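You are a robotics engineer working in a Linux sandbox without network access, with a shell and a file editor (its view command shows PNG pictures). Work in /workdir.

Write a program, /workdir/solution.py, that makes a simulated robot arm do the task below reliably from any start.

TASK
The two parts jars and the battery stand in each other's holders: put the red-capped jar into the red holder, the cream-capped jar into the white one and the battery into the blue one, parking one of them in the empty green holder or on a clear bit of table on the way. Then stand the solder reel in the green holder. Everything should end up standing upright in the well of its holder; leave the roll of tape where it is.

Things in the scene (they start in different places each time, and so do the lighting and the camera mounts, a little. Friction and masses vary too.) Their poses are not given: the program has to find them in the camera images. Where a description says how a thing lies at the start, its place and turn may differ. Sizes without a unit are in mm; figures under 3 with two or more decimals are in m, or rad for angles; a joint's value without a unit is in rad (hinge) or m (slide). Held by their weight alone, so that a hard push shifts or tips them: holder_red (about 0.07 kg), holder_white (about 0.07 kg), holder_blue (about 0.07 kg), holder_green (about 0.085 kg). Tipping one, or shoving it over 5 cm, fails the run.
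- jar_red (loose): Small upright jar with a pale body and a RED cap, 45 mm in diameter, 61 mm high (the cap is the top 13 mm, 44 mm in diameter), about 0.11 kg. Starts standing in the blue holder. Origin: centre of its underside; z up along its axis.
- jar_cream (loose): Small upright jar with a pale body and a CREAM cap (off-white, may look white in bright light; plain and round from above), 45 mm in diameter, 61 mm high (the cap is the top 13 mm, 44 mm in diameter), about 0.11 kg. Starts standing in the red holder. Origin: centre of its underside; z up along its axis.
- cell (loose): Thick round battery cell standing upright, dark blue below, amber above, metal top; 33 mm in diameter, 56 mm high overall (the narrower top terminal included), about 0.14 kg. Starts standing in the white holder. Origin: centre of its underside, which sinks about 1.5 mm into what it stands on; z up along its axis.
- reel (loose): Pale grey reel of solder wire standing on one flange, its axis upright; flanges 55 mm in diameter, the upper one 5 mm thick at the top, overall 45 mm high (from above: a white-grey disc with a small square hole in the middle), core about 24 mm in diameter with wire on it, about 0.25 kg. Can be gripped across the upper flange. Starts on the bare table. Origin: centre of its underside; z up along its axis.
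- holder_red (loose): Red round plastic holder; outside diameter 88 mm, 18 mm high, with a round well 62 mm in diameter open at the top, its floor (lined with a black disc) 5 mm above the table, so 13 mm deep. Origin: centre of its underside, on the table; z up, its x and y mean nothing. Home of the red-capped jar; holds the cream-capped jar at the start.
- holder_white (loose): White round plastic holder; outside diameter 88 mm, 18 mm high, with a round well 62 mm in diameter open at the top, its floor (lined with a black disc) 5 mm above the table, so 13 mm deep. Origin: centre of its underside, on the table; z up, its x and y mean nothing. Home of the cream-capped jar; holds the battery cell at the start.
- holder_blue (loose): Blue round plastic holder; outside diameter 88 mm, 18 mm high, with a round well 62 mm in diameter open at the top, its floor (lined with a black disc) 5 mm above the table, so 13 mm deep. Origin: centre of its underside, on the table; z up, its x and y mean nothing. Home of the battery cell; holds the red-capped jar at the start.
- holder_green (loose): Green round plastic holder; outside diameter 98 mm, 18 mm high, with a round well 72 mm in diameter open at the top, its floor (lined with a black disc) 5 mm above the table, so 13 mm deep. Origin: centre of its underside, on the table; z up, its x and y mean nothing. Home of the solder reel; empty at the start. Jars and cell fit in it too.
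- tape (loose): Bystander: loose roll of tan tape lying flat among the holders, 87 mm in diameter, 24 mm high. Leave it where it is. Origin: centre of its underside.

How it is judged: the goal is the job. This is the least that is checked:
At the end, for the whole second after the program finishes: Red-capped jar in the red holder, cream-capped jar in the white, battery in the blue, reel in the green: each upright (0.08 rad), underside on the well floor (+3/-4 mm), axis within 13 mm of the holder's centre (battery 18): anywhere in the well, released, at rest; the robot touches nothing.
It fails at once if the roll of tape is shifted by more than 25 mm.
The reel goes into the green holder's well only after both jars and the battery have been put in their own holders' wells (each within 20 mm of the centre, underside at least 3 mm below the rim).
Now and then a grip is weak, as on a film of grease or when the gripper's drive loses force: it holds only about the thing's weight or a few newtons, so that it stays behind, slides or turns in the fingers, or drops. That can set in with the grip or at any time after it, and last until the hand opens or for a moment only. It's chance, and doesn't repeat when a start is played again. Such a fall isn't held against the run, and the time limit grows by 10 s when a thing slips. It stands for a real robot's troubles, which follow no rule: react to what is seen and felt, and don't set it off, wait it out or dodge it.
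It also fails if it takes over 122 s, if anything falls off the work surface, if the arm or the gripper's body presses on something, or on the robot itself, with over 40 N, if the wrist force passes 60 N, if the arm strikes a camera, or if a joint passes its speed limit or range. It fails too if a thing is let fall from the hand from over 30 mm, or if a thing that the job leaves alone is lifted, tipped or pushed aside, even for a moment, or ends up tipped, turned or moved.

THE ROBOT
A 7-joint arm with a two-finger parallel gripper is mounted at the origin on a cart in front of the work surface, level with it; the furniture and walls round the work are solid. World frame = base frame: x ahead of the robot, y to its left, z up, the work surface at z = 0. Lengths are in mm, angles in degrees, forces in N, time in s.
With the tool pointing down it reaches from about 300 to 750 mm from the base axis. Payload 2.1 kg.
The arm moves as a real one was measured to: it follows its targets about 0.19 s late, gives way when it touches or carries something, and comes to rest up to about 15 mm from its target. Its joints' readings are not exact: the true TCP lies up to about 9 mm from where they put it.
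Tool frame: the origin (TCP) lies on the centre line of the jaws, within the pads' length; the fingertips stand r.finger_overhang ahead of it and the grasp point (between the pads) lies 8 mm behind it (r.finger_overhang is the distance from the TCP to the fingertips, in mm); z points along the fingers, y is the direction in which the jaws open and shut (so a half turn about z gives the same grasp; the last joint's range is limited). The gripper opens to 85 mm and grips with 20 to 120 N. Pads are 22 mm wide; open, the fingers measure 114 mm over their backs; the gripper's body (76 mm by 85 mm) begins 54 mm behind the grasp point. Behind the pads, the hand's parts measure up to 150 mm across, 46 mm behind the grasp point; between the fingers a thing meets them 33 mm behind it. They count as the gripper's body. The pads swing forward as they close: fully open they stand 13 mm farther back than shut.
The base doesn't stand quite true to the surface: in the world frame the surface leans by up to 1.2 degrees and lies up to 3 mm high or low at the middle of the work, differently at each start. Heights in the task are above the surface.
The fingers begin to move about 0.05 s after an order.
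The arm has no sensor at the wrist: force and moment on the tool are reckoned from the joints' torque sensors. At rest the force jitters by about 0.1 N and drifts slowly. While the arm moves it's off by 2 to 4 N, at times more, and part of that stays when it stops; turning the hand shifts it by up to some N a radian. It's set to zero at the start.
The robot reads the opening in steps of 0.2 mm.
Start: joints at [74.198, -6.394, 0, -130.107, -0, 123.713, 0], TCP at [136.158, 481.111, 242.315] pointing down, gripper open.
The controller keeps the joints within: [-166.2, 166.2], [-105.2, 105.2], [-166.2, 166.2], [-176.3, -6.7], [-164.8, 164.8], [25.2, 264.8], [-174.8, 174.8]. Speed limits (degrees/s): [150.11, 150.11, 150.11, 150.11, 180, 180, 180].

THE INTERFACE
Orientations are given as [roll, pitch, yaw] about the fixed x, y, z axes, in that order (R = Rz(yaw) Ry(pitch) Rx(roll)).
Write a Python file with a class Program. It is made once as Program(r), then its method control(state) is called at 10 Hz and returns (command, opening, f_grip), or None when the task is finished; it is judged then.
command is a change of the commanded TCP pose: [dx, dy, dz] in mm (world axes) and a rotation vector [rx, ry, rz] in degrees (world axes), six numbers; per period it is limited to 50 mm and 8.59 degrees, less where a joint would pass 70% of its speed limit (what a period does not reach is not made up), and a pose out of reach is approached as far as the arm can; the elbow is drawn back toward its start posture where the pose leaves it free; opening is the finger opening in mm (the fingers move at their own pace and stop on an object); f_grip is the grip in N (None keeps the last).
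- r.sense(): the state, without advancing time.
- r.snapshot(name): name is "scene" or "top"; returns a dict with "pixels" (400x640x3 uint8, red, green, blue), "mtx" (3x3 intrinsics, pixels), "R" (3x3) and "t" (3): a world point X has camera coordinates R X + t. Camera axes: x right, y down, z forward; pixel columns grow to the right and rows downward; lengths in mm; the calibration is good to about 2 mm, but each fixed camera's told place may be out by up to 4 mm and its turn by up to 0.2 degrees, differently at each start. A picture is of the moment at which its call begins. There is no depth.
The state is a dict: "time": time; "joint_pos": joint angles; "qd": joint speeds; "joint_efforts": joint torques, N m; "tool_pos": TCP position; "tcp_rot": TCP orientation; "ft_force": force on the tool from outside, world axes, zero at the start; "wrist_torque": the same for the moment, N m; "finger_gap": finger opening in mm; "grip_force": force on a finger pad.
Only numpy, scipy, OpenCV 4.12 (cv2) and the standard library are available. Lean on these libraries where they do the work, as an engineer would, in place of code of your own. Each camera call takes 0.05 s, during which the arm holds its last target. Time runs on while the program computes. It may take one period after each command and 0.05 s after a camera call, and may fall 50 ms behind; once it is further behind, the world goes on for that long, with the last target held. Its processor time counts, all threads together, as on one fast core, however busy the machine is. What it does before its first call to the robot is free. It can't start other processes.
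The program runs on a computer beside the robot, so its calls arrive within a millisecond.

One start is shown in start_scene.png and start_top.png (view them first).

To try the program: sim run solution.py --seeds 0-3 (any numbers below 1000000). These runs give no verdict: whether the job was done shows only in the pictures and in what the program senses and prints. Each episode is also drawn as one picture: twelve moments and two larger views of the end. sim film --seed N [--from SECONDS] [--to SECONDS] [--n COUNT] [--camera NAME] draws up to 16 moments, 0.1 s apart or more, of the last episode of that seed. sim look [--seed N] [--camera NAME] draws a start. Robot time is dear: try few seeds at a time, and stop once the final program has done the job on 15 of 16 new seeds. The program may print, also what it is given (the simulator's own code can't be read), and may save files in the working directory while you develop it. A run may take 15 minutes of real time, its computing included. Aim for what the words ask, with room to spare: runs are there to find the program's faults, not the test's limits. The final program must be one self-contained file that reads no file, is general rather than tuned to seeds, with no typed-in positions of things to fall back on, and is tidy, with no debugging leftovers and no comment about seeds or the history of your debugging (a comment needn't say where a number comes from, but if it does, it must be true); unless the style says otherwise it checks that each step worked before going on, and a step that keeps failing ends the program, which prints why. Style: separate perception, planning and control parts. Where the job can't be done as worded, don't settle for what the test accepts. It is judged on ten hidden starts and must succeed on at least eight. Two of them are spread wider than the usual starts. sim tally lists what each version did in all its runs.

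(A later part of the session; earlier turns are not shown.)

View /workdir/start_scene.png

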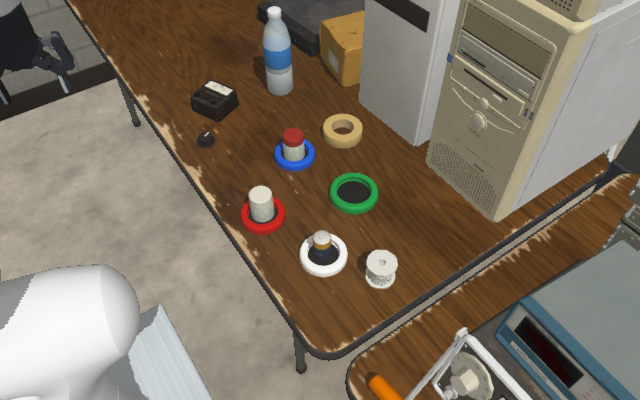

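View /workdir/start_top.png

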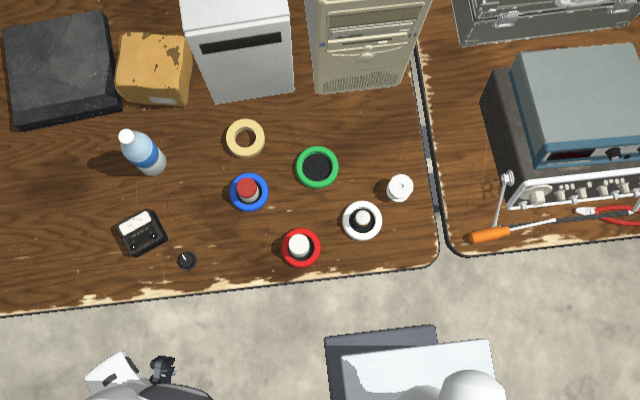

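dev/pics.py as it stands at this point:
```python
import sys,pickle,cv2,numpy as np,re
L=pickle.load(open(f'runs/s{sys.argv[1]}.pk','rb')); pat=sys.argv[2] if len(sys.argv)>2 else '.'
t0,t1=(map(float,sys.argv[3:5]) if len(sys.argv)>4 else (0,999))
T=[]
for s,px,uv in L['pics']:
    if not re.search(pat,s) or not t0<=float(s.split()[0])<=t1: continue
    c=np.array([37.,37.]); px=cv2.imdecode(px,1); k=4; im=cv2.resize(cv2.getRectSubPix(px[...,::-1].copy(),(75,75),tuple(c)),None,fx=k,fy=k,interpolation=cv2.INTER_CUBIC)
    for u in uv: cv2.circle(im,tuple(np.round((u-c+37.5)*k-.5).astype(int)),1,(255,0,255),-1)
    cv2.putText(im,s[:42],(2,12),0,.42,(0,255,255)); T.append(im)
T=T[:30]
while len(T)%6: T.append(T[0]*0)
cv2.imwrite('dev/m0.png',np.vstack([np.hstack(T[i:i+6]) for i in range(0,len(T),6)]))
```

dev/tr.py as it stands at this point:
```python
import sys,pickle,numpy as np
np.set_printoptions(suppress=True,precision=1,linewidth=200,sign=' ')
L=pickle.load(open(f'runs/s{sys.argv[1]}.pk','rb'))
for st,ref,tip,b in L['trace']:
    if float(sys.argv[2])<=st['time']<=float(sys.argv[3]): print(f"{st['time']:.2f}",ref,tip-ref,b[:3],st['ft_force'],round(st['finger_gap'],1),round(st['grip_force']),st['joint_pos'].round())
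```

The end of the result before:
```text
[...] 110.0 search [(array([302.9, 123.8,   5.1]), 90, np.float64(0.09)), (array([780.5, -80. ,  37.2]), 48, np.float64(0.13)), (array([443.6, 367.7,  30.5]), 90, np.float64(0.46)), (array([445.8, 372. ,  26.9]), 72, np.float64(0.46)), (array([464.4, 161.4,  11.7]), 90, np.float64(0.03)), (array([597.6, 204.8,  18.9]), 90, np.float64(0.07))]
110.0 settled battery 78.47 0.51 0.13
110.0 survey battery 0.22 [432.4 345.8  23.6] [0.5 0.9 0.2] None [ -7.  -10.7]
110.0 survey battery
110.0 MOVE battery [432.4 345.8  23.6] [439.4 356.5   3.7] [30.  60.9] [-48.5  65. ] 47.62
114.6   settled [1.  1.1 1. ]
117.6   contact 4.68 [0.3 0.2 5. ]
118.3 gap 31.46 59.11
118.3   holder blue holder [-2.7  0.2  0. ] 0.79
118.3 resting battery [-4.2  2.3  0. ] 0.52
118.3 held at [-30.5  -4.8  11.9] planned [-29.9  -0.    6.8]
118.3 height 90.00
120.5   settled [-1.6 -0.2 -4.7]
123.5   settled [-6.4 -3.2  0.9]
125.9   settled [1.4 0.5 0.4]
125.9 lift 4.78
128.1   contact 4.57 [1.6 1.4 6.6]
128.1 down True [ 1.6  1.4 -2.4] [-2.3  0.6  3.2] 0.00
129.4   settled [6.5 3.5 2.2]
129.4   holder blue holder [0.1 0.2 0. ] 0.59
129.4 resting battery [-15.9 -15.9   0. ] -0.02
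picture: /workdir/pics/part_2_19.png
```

```bash
cd /workdir; python3 dev/pics.py 19 'battery' 68 90; cp dev/m0.png dev/m1.png; python3 dev/tr.py 19 68 86 | awk 'NR%3==0'; python3 dev/tr.py 19 92 106 | awk 'NR%6==0'; awk '$1>10&&$1<15' runs/s18.log; awk '$1>11.5&&$1<20' runs/s20.log | grep -v '   g'
```

View /workdir/pics/part_2_19.png

View /workdir/dev/m1.png

```text
68.28 [ 649.   117.9   80.4] [  5.5 -14.5   3.6] [-8.1 -1.9  3.3] [ 2.3  0.9 -0.9] 55.1 0 [   2.   26.    5. -115.   12.  153.  -39.]
68.58 [ 636.2  156.7   80.6] [  8.5 -36.   -3.6] [-5.1 -1.   6.1] [ 0.4 -1.1 -0.3] 55.1 0 [  -0.   26.    9. -116.   14.  155.  -45.]
68.88 [ 619.4  207.1   81. ] [ 11.8 -44.1  -1. ] [-3.6 -3.1  6.9] [ 1.6  0.6 -1. ] 55.1 0 [ -10.   26.   21. -120.   24.  159.  -67.]
69.17 [ 602.7  257.5   81.4] [  8.5 -52.9   3.5] [ 0.8 -0.2  4. ] [-0.7 -1.3  0.6] 55.1 0 [ -21.   28.   34. -121.   33.  158.  -91.]
69.47 [ 589.9  296.3   81.6] [  2.  -41.5  -0.4] [ 7.8  3.4  4.3] [-0.6 -1.1 -0.6] 55.1 0 [ -25.   34.   40. -116.   34.  148. -107.]
69.78 [ 584.7  311.8   81.7] [  4.6 -16.4   3.8] [ 8.8  4.2  1.6] [ 0.2 -0.2  0.1] 55.1 0 [ -25.   42.   41. -107.   33.  137. -115.]
70.08 [ 584.7  311.8   81.7] [ 5.6  2.5  0.7] [ 4.2  1.8  0.7] [ 1.  -0.3  0.7] 55.1 0 [ -23.   47.   40. -102.   32.  132. -118.]
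70.38 [ 584.7  311.8   81.7] [ 4.3  4.2 -3.7] [ 0.4 -1.8  4. ] [ 1.4 -0.5 -0. ] 55.1 0 [ -21.   47.   39. -101.   32.  131. -118.]
70.67 [ 584.7  311.8   81.7] [ 3.8  0.  -3.6] [-2.8 -2.   7.7] [ 0.   1.5  0.2] 55.1 0 [ -20.   46.   38. -101.   32.  131. -118.]
70.97 [ 584.7  311.8   80.7] [ 3.7  0.1  2.2] [-6.4 -2.   6.4] [ 1.   0.7 -0.6] 55.1 0 [ -20.   45.   37. -101.   33.  130. -118.]
71.28 [ 584.7  311.8   69.2] [-0.6 -0.  10.9] [-5.9 -2.2  6. ] [ 1.5  0.8 -0.5] 55.1 0 [ -19.   44.   36. -102.   35.  130. -119.]
71.58 [ 584.7  311.8   62.2] [-3.5 -2.9  9. ] [-3.2  0.1  3.9] [ 0.2  1.1  0.1] 55.1 0 [ -18.   44.   34. -102.   36.  130. -120.]
71.88 [ 584.7  311.8   59.2] [-5.3 -2.3  6.5] [ 1.2  2.2  0.5] [ 0.5 -0.1 -0.3] 55.1 0 [ -16.   44.   33. -102.   37.  130. -121.]
72.17 [ 584.7  311.8   56.2] [-5.8 -1.5  3.9] [ 6.4  3.5 -0.5] [-0.4 -1.1 -0.1] 55.1 0 [ -16.   44.   32. -102.   38.  130. -122.]
72.47 [ 584.7  311.8   48.7] [-1.2 -0.6  7.5] [ 7.4  4.1 -0.8] [-0.1 -0.4  0.1] 55.1 0 [ -15.   45.   31. -101.   38.  130. -122.]
72.78 [ 584.7  311.8   33.7] [-0.8  0.2 15.4] [ 7.8  3.9 -2.2] [ 0.4  0.  -0.2] 55.1 0 [ -14.   46.   30. -100.   39.  130. -123.]
73.08 [ 584.7  311.8   27.7] [-1.1 -0.2  5.8] [ 8.7  4.1 -1.9] [ 0.4  0.3 -0.5] 55.1 0 [ -13.   48.   30. -100.   39.  131. -124.]
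73.38 [ 584.7  311.8   21.7] [ 0.3  0.4  4.9] [ 8.5  3.7 -0.9] [-0.3 -0.5 -1.2] 55.1 0 [ -13.   48.   29.  -99.   40.  131. -125.]
73.67 [ 584.7  311.8   15.7] [ 0.5  0.2  7.1] [ 8.   3.5 -2.4] [-0.5 -1.  -0. ] 55.1 0 [ -12.   49.   29.  -99.   40.  131. -125.]
73.97 [ 584.7  311.8    9.7] [-0.3 -0.1  5.6] [ 8.3  3.6 -2.4] [ 0.4  0.3  0. ] 55.1 0 [ -12.   49.   28.  -99.   40.  132. -126.]
74.28 [ 584.7  311.8   13. ] [ 0.1  0.1 -2.8] [ 8.3  3.6 -1.2] [-0.9  0.2  0.1] 34.4 0 [ -12.   50.   28.  -98.   40.  132. -126.]
74.67 [ 584.7  311.8   19.5] [ 1.2  0.4 -9.1] [ 7.   3.3  1.2] [-0.6  0.4 -1. ] 30.8 59 [ -11.   50.   28.  -98.   40.  132. -126.]
75.12 [ 584.7  311.8   46.8] [  4.    0.9 -32.6] [ 4.5  2.6  7. ] [-0.  -0.3 -3.8] 30.8 59 [ -11.   50.   28.  -98.   41.  132. -126.]
75.58 [ 584.7  311.8   81.7] [ 10.9   2.6 -33.2] [-3.5  1.2  8.5] [ 0.4  0.6 -3.2] 30.8 59 [ -11.   46.   28.  -99.   41.  130. -125.]
76.03 [ 584.7  311.8  109. ] [  3.5   4.4 -24.9] [-6.2 -2.   7.7] [-0.4  1.2 -2.4] 30.8 59 [ -11.   41.   28. -101.   42.  128. -122.]
76.47 [ 584.7  311.8  115.5] [ 0.8  0.1 -8. ] [-6.8 -2.2  8.6] [-0.1  1.  -2.7] 30.8 59 [ -12.   38.   28. -102.   42.  126. -121.]
76.92 [ 579.2  316.   115.5] [ 4.3 -4.7 -3.5] [-6.1 -1.5 11.7] [ 0.7  0.9 -3.5] 30.8 59 [ -12.   37.   27. -102.   43.  125. -121.]
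77.38 [ 563.5  324.9  115.4] [12.1 -5.2  3.8] [-4.1 -3.   8.7] [ 0.7  0.4 -2.7] 30.8 59 [  -9.   34.   26. -105.   42.  128. -117.]
77.83 [ 539.6  333.   115.3] [18.1 -2.4 -0.6] [-1.3 -7.8  9.3] [ 0.4  0.  -2.2] 30.8 59 [   0.   27.   22. -111.   33.  136. -103.]
78.28 [ 511.3  337.3  115. ] [22.1 -4.9 -0.2] [ 1.7 -7.2  9.6] [ 2.1  0.4 -2.9] 30.8 59 [  13.   22.   14. -114.   14.  139.  -79.]
78.72 [ 483.4  339.4  114.7] [17.4 -3.3 -2.2] [ 6.2 -7.5 11.3] [ 0.6  0.9 -2.7] 30.8 59 [  26.   20.    7. -113.   -6.  132.  -53.]
79.17 [ 460.2  341.7  114.5] [15.3 -8.3  8. ] [12.3 -2.   4.3] [ 0.8  2.2 -2.7] 30.8 59 [  36.   24.    4. -104.  -16.  114.  -38.]
79.62 [ 445.6  344.2  114.4] [14.4 -4.5 -3.2] [11.9 -0.2  7. ] [ 1.6  0.9 -3.1] 30.8 59 [ 44.  35.   1. -90. -20.  98. -31.]
80.08 [ 442.5  344.8  114.4] [ 7.7 -0.1 -1.5] [ 8.4 -0.4  8.1] [ 1.6  0.7 -4. ] 30.8 59 [ 48.  42.  -2. -80. -21.  86. -28.]
80.53 [ 444.9  344.1   95.6] [  4.1   0.8  17.1] [ 2.9 -0.7  8.5] [ 0.4  0.2 -2.8] 30.8 59 [ 50.  44.  -3. -78. -21.  84. -28.]
80.97 [ 448.8  342.8   64.3] [-2.8 -3.4 30. ] [ 1.9  2.1  7.4] [ 1.2  0.6 -2.2] 30.8 59 [ 51.  47.  -4. -77. -21.  84. -28.]
81.42 [ 449.9  342.4   55. ] [-1.3 -2.6  9.7] [ 2.2  4.6  7.2] [-1.   1.5 -2.8] 30.8 60 [ 51.  50.  -5. -76. -20.  86. -28.]
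81.88 [ 449.9  342.4   55. ] [ 0.   0.2  4.5] [ 2.2  4.6  3.3] [ 0.3 -0.1 -1.9] 30.8 60 [ 51.  50.  -5. -76. -19.  87. -28.]
82.33 [ 450.6  342.9   55. ] [-0.3  0.4  1.4] [ 1.8  3.6  1.9] [ 1.3  0.7 -3.1] 30.8 60 [ 52.  50.  -6. -76. -19.  88. -28.]
82.67 [ 451.4  343.3   51.5] [-0.9 -0.3  3.7] [ 2.   3.5  1.8] [ 1.2  0.4 -3.5] 30.8 60 [ 52.  50.  -6. -76. -18.  88. -28.]
82.97 [ 451.4  343.3   45.5] [-0.8 -0.   6.3] [ 2.7  3.5  1. ] [-0.3  0.4 -2.9] 30.8 60 [ 52.  51.  -7. -76. -18.  88. -28.]
83.28 [ 451.4  343.3   39.5] [-0.8 -1.   4.7] [ 3.5  4.4  1.8] [ 0.8  1.2 -3. ] 30.8 60 [ 52.  52.  -7. -76. -18.  89. -28.]
83.58 [ 451.4  343.3   33.5] [-0.2 -0.2  5.6] [ 3.7  4.6  1.9] [ 0.5  0.9 -2.3] 30.8 60 [ 52.  52.  -8. -76. -17.  89. -28.]
83.88 [ 451.4  343.3   38.4] [ 0.3  0.4 -0.5] [ 3.3  4.2 -1.8] [-0.   0.7 -0.8] 36.8 0 [ 53.  52.  -8. -75. -17.  89. -28.]
84.17 [ 451.4  343.3   40.7] [ 0.6 -0.  -3.2] [ 2.8  4.4 -1.1] [ 0.3  1.  -0.6] 58.8 0 [ 53.  53.  -8. -75. -17.  89. -29.]
84.47 [ 451.4  343.3   64. ] [  1.8   0.8 -25.1] [ 1.7  3.9  1.9] [ 0.6  0.1 -1.5] 58.8 0 [ 53.  53.  -8. -75. -17.  89. -29.]
84.78 [ 451.4  343.3   80.7] [  6.4   4.3 -25.7] [-2.9  0.8 10. ] [ 0.6  0.1 -2.5] 58.8 0 [ 54.  51.  -9. -75. -17.  88. -30.]
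85.08 [ 448.2  344.7   82.2] [ 8.   4.1  1.1] [-7.  -3.5  7.5] [ 0.6  0.9 -1.4] 58.8 0 [ 54.  49.  -9. -75. -17.  86. -30.]
85.42 [ 407.2  362.6  101.6] [ 39.3 -17.2 -19.7] [-8.8 -3.4  8.6] [ 0.9  0.7 -3. ] 58.8 0 [ 54.  48.  -9. -76. -16.  86. -30.]
85.72 [ 335.   394.1  135.9] [ 75.3 -25.1 -35.2] [-13.3  -4.3  11.4] [ 2.   0.4 -1.6] 58.8 0 [ 57.  40.  -9. -85. -13.  90. -27.]
92.51 [ 462.4  366.4   71. ] [-2.5 -2.4 11. ] [-4.1 -4.7  5.7] [ 1.6  1.3 -1. ] 55.1 0 [ 49.  38.  -9. -89.  -5. 103. -23.]
93.11 [ 462.4  366.4   65. ] [-2.5 -2.   7. ] [ 1.8 -0.1 -1.7] [ 1.1  0.4 -1.8] 55.1 0 [ 48.  38.  -8. -90.  -6. 105. -23.]
93.71 [ 462.4  366.4   38.5] [-2.  -1.7 13.7] [ 5.5  2.7 -2.5] [ 1.   0.4 -0.9] 55.1 0 [ 48.  40.  -7. -90.  -6. 107. -22.]
94.31 [ 462.4  366.4   26.5] [ 0.2  0.1  5.6] [ 6.4  3.8 -1.2] [ 0.3  0.4 -0.6] 55.1 0 [ 47.  42.  -7. -89.  -6. 108. -22.]
94.91 [ 462.4  366.4   14.5] [ 0.  -0.1  5.2] [ 6.   3.5 -2.1] [ 0.4  0.4  0.2] 55.1 0 [ 47.  43.  -7. -89.  -6. 109. -22.]
95.51 [ 462.4  366.4   10.9] [ 0.1 -0.   5.5] [ 5.7  3.5 -8.7] [-0.2  0.8  5. ] 55.1 3 [ 47.  44.  -7. -89.  -6. 110. -21.]
96.11 [ 462.4  366.4   10.9] [ 0.2 -0.   5.1] [  5.5   3.5 -17.9] [-1.2  0.3 10.2] 55.1 5 [ 47.  44.  -6. -89.  -6. 110. -21.]
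96.71 [ 462.4  366.4   10.9] [ 0.2 -0.   4.8] [  5.2   3.5 -25. ] [-2.1  0.1 14.9] 55.1 7 [ 47.  44.  -6. -89.  -6. 110. -21.]
97.31 [ 462.4  366.4   10.9] [ 0.2  0.   4.7] [  4.8   3.4 -25. ] [-2.7 -0.3 16.5] 55.1 8 [ 47.  44.  -6. -89.  -6. 110. -21.]
97.91 [ 462.4  366.4   10.9] [ 0.2  0.   4.7] [  4.4   3.4 -25. ] [-3.  -0.7 17.1] 55.1 9 [ 47.  44.  -6. -89.  -6. 110. -21.]
98.51 [ 462.4  366.4   10.9] [ 0.2  0.   4.6] [  4.    3.3 -25. ] [-2.9 -0.6 17.4] 55.1 9 [ 46.  44.  -6. -89.  -6. 110. -21.]
99.11 [ 462.4  366.4   10.9] [ 0.2  0.   4.6] [  3.7   3.2 -25. ] [-3.  -0.7 17.9] 55.1 9 [ 46.  44.  -6. -89.  -6. 110. -21.]
99.71 [ 462.4  366.4   10.9] [ 0.2  0.   4.6] [  3.3   3.2 -25. ] [-2.9 -0.8 18.1] 55.1 9 [ 46.  44.  -6. -89.  -6. 110. -21.]
100.31 [ 462.4  366.4   10.9] [ 0.2  0.   4.6] [  3.    3.1 -25. ] [-3.  -0.9 18.3] 55.1 9 [ 46.  44.  -6. -89.  -6. 110. -21.]
100.91 [ 462.4  366.4   10.9] [ 0.2  0.   4.6] [  2.6   3.  -25. ] [-2.9 -1.  18.3] 55.1 9 [ 46.  44.  -6. -89.  -7. 110. -21.]
101.51 [ 462.4  366.4   10.9] [ 0.2  0.1  4.6] [  2.3   2.9 -25. ] [-3.  -1.2 18.7] 55.1 9 [ 46.  44.  -6. -89.  -7. 110. -21.]
102.11 [ 462.4  366.4   10.9] [ 0.2  0.   4.6] [  1.9   2.8 -25. ] [-3.1 -1.4 18.9] 55.1 10 [ 46.  44.  -6. -89.  -7. 110. -21.]
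102.71 [ 462.4  366.4   10.9] [ 0.2  0.1  4.6] [  1.6   2.7 -25. ] [-3.3 -1.5 18.9] 55.1 10 [ 46.  44.  -6. -89.  -7. 110. -21.]
103.31 [ 462.4  366.4   10.9] [ 0.2  0.1  4.6] [  1.2   2.6 -25. ] [-3.3 -1.5 19. ] 55.1 10 [ 46.  44.  -6. -89.  -7. 110. -21.]
103.91 [ 462.4  366.4   10.9] [ 0.2  0.1  4.6] [  0.8   2.4 -25. ] [-3.4 -1.7 19.2] 55.1 10 [ 46.  44.  -6. -89.  -7. 110. -21.]
104.51 [ 462.4  366.4   15.5] [10.4 -3.1  2.7] [ -8.7   5.1 -25. ] [ 1.  -2.6 15.9] 31.5 66 [ 46.  44.  -6. -89.  -8. 110. -21.]
105.41 [ 462.4  366.4   61.3] [  1.8   5.8 -42.3] [-19.3   4.2 -17.3] [ 3.1 -0.9  4.3] 31.5 60 [ 46.  43.  -5. -89.  -7. 110. -21.]
11.6   settled [ 3.5 -0.3 -1.1]
12.1 gap 43.47 60.35
12.1   holder red holder [-17.7 -17.7   0. ] 0.00
12.1 resting cream jar [-6.7  9.6  0. ] 0.00
12.1 held at [-32.7  -0.   -1.7] planned [-32.4  -0.    1.6]
12.1    g 43.47 60.35 [1.5 0.6 2.1] 0.00
12.1 held cream jar -7.67 -7.67 0.00
12.1 height 90.00
12.2    g 44.50 17.84 [2.3 0.3 1.5] 0.00
12.2 held cream jar -7.67 -7.67 0.00
12.2 SLIP the grip on the cream jar is slack
12.2 refuge [631.3  24.5   5.1] [ 3.7 -0.3 -3.3]
12.4   settled [ 1.5 -0.  -0. ]
12.4 held cream jar -7.67 -7.67 0.00
13.7 down False [-2.8 -0.2 -6.4] [1.  0.2 3.6] 0.00
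11.6   settled [ 2.6 -0.6 -2.2]
12.0 gap 43.68 60.74
12.0   holder blue holder [-17.7 -17.7   0. ] 0.00
12.0 resting red jar [-7.5  8.9  0. ] 0.00
12.0 held at [-29.1   0.    4.6] planned [-28.3  -0.    7.1]
12.0 held red jar -7.67 -7.67 0.00
12.0 height 90.00
12.2 held red jar -7.67 -7.67 0.00
12.4 held red jar -7.67 -7.67 0.00
12.5 held red jar -7.67 -7.67 0.00
12.7 held red jar -7.67 -7.67 0.00
12.8 held red jar -7.67 -7.67 0.00
13.0 held red jar -7.67 -7.67 0.00
13.1 held red jar -7.67 -7.67 0.00
13.3 held red jar -7.67 -7.67 0.00
13.4 held red jar -7.67 -7.67 0.00
13.6 held red jar -7.67 -7.67 0.00
13.7 held red jar -7.67 -7.67 0.00
13.7   settled [-0.6  1.9 -1.9]
13.9 held red jar -7.67 -7.67 0.00
14.0 held red jar -7.67 -7.67 0.00
14.2 held red jar -7.67 -7.67 0.00
14.3 held red jar -7.67 -7.67 0.00
14.5 held red jar -7.67 -19.89 0.35
14.5 SLIP the red jar slides in the fingers
14.5 refuge [562.7  38.3   7.3] [-12.1 -23.6 -49.2]
15.6   settled [ 3.5 -0.6 -3.6]
15.6 held red jar -2.78 7.67 0.16
19.6   contact 5.95 [ 3.3  0.2 11.1]
19.6 down True [  3.3   0.2 -17.8] [-2.  -0.  11.6] 0.00
```

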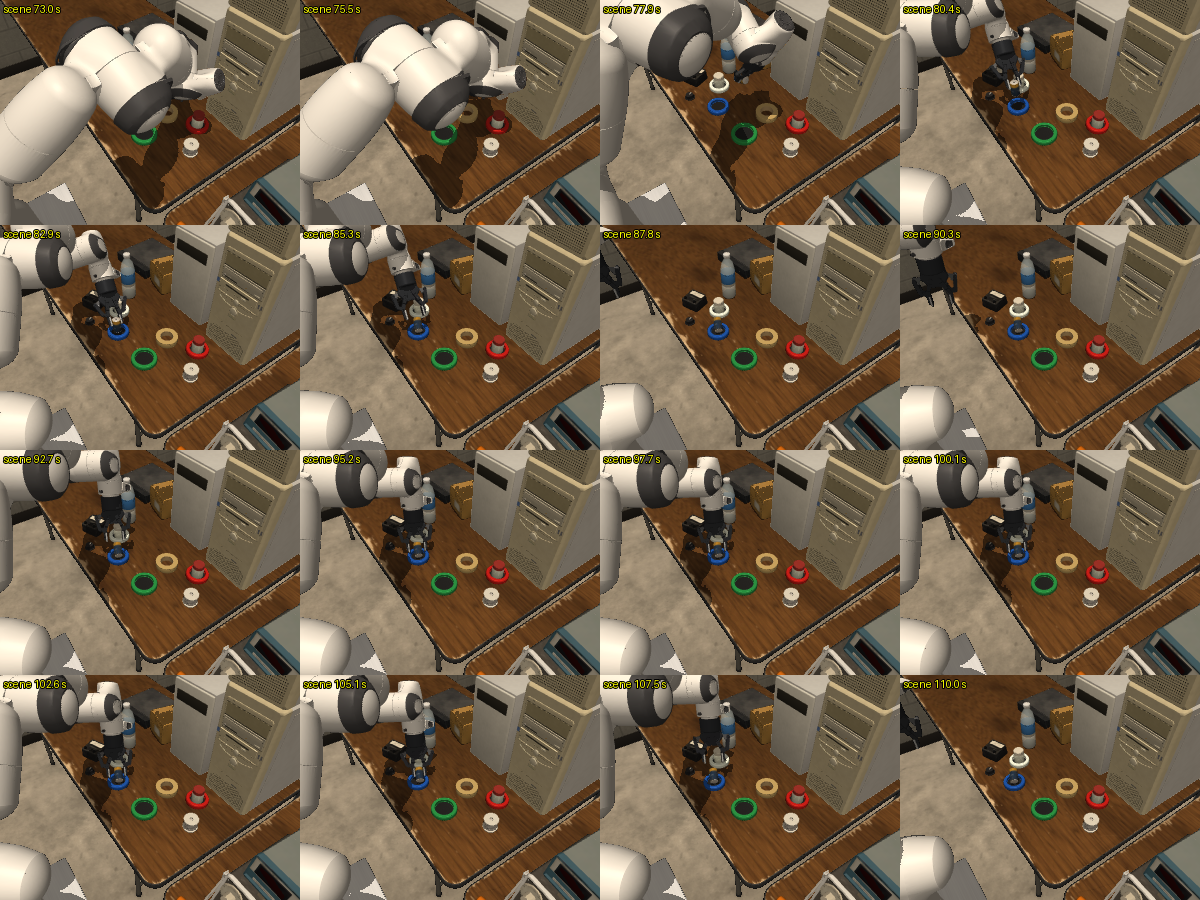

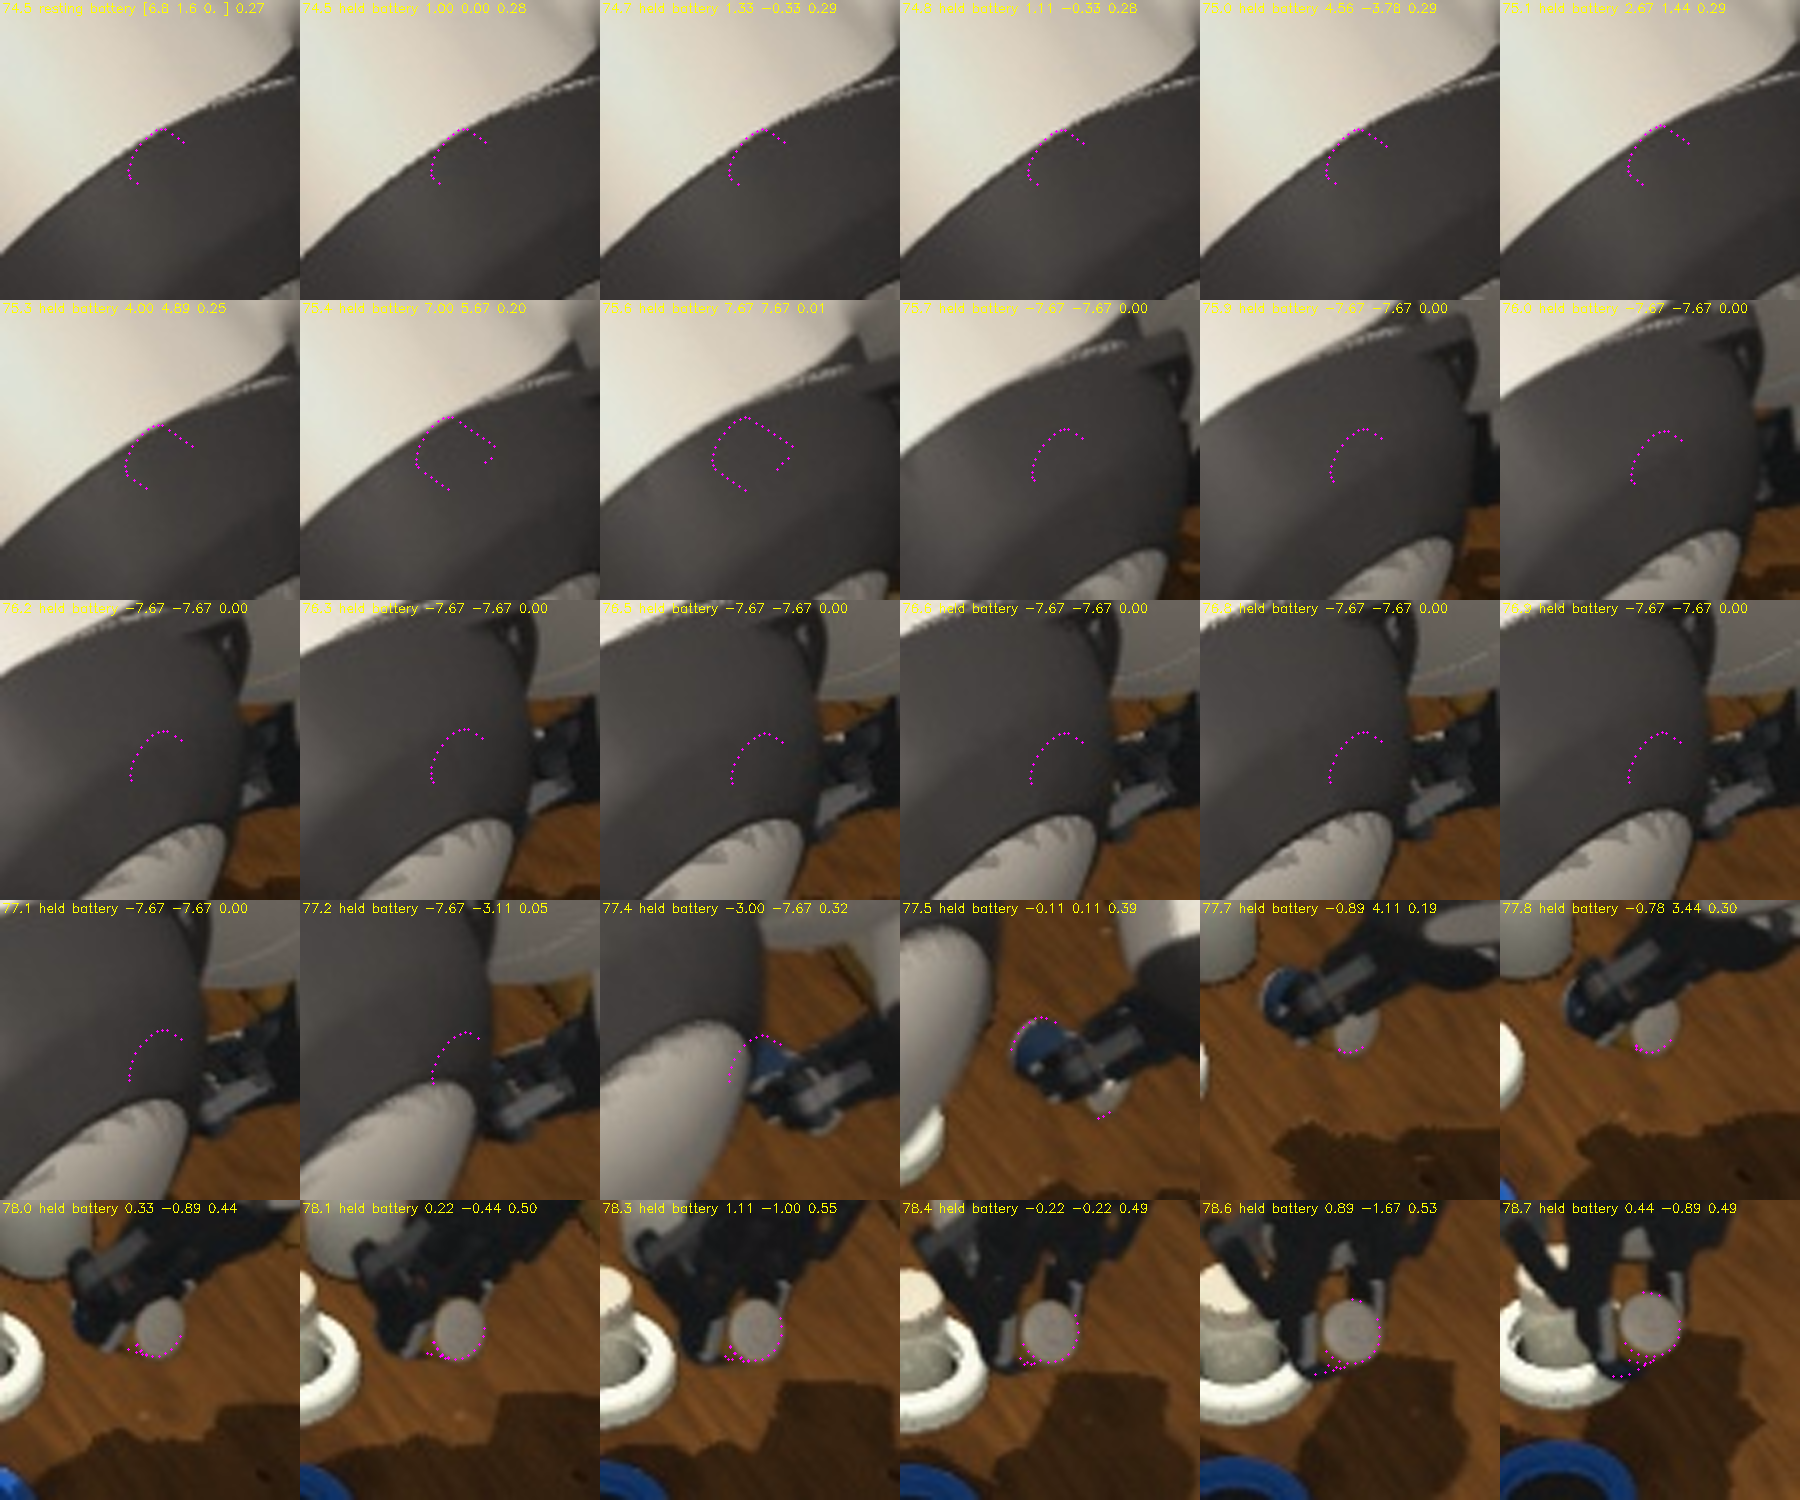

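```bash
cd /workdir; python3 dev/pics.py 19 'battery' 78.7 90; sim film --seed 19 --from 83.4 --to 84.9 --n 12 --camera scene; python3 - <<'E'
import cv2,glob,os
f=max(glob.glob('pics/part*'),key=os.path.getmtime); im=cv2.imread(f); print(im.shape)
h=im.shape[0]//3; w=im.shape[1]//4
import numpy as np
T=[cv2.resize(im[r*h+60:r*h+130,c*w+85:c*w+155],None,fx=5,fy=5,interpolation=cv2.INTER_CUBIC) for r in range(3) for c in range(4)]
cv2.imwrite('dev/m1.png',np.vstack([np.hstack(T[i*4:i*4+4]) for i in range(3)]))
E
```

View /workdir/dev/m0.png

View /workdir/dev/m1.png

```text
picture: /workdir/pics/part_3_19.png
(675, 1200, 3)
```

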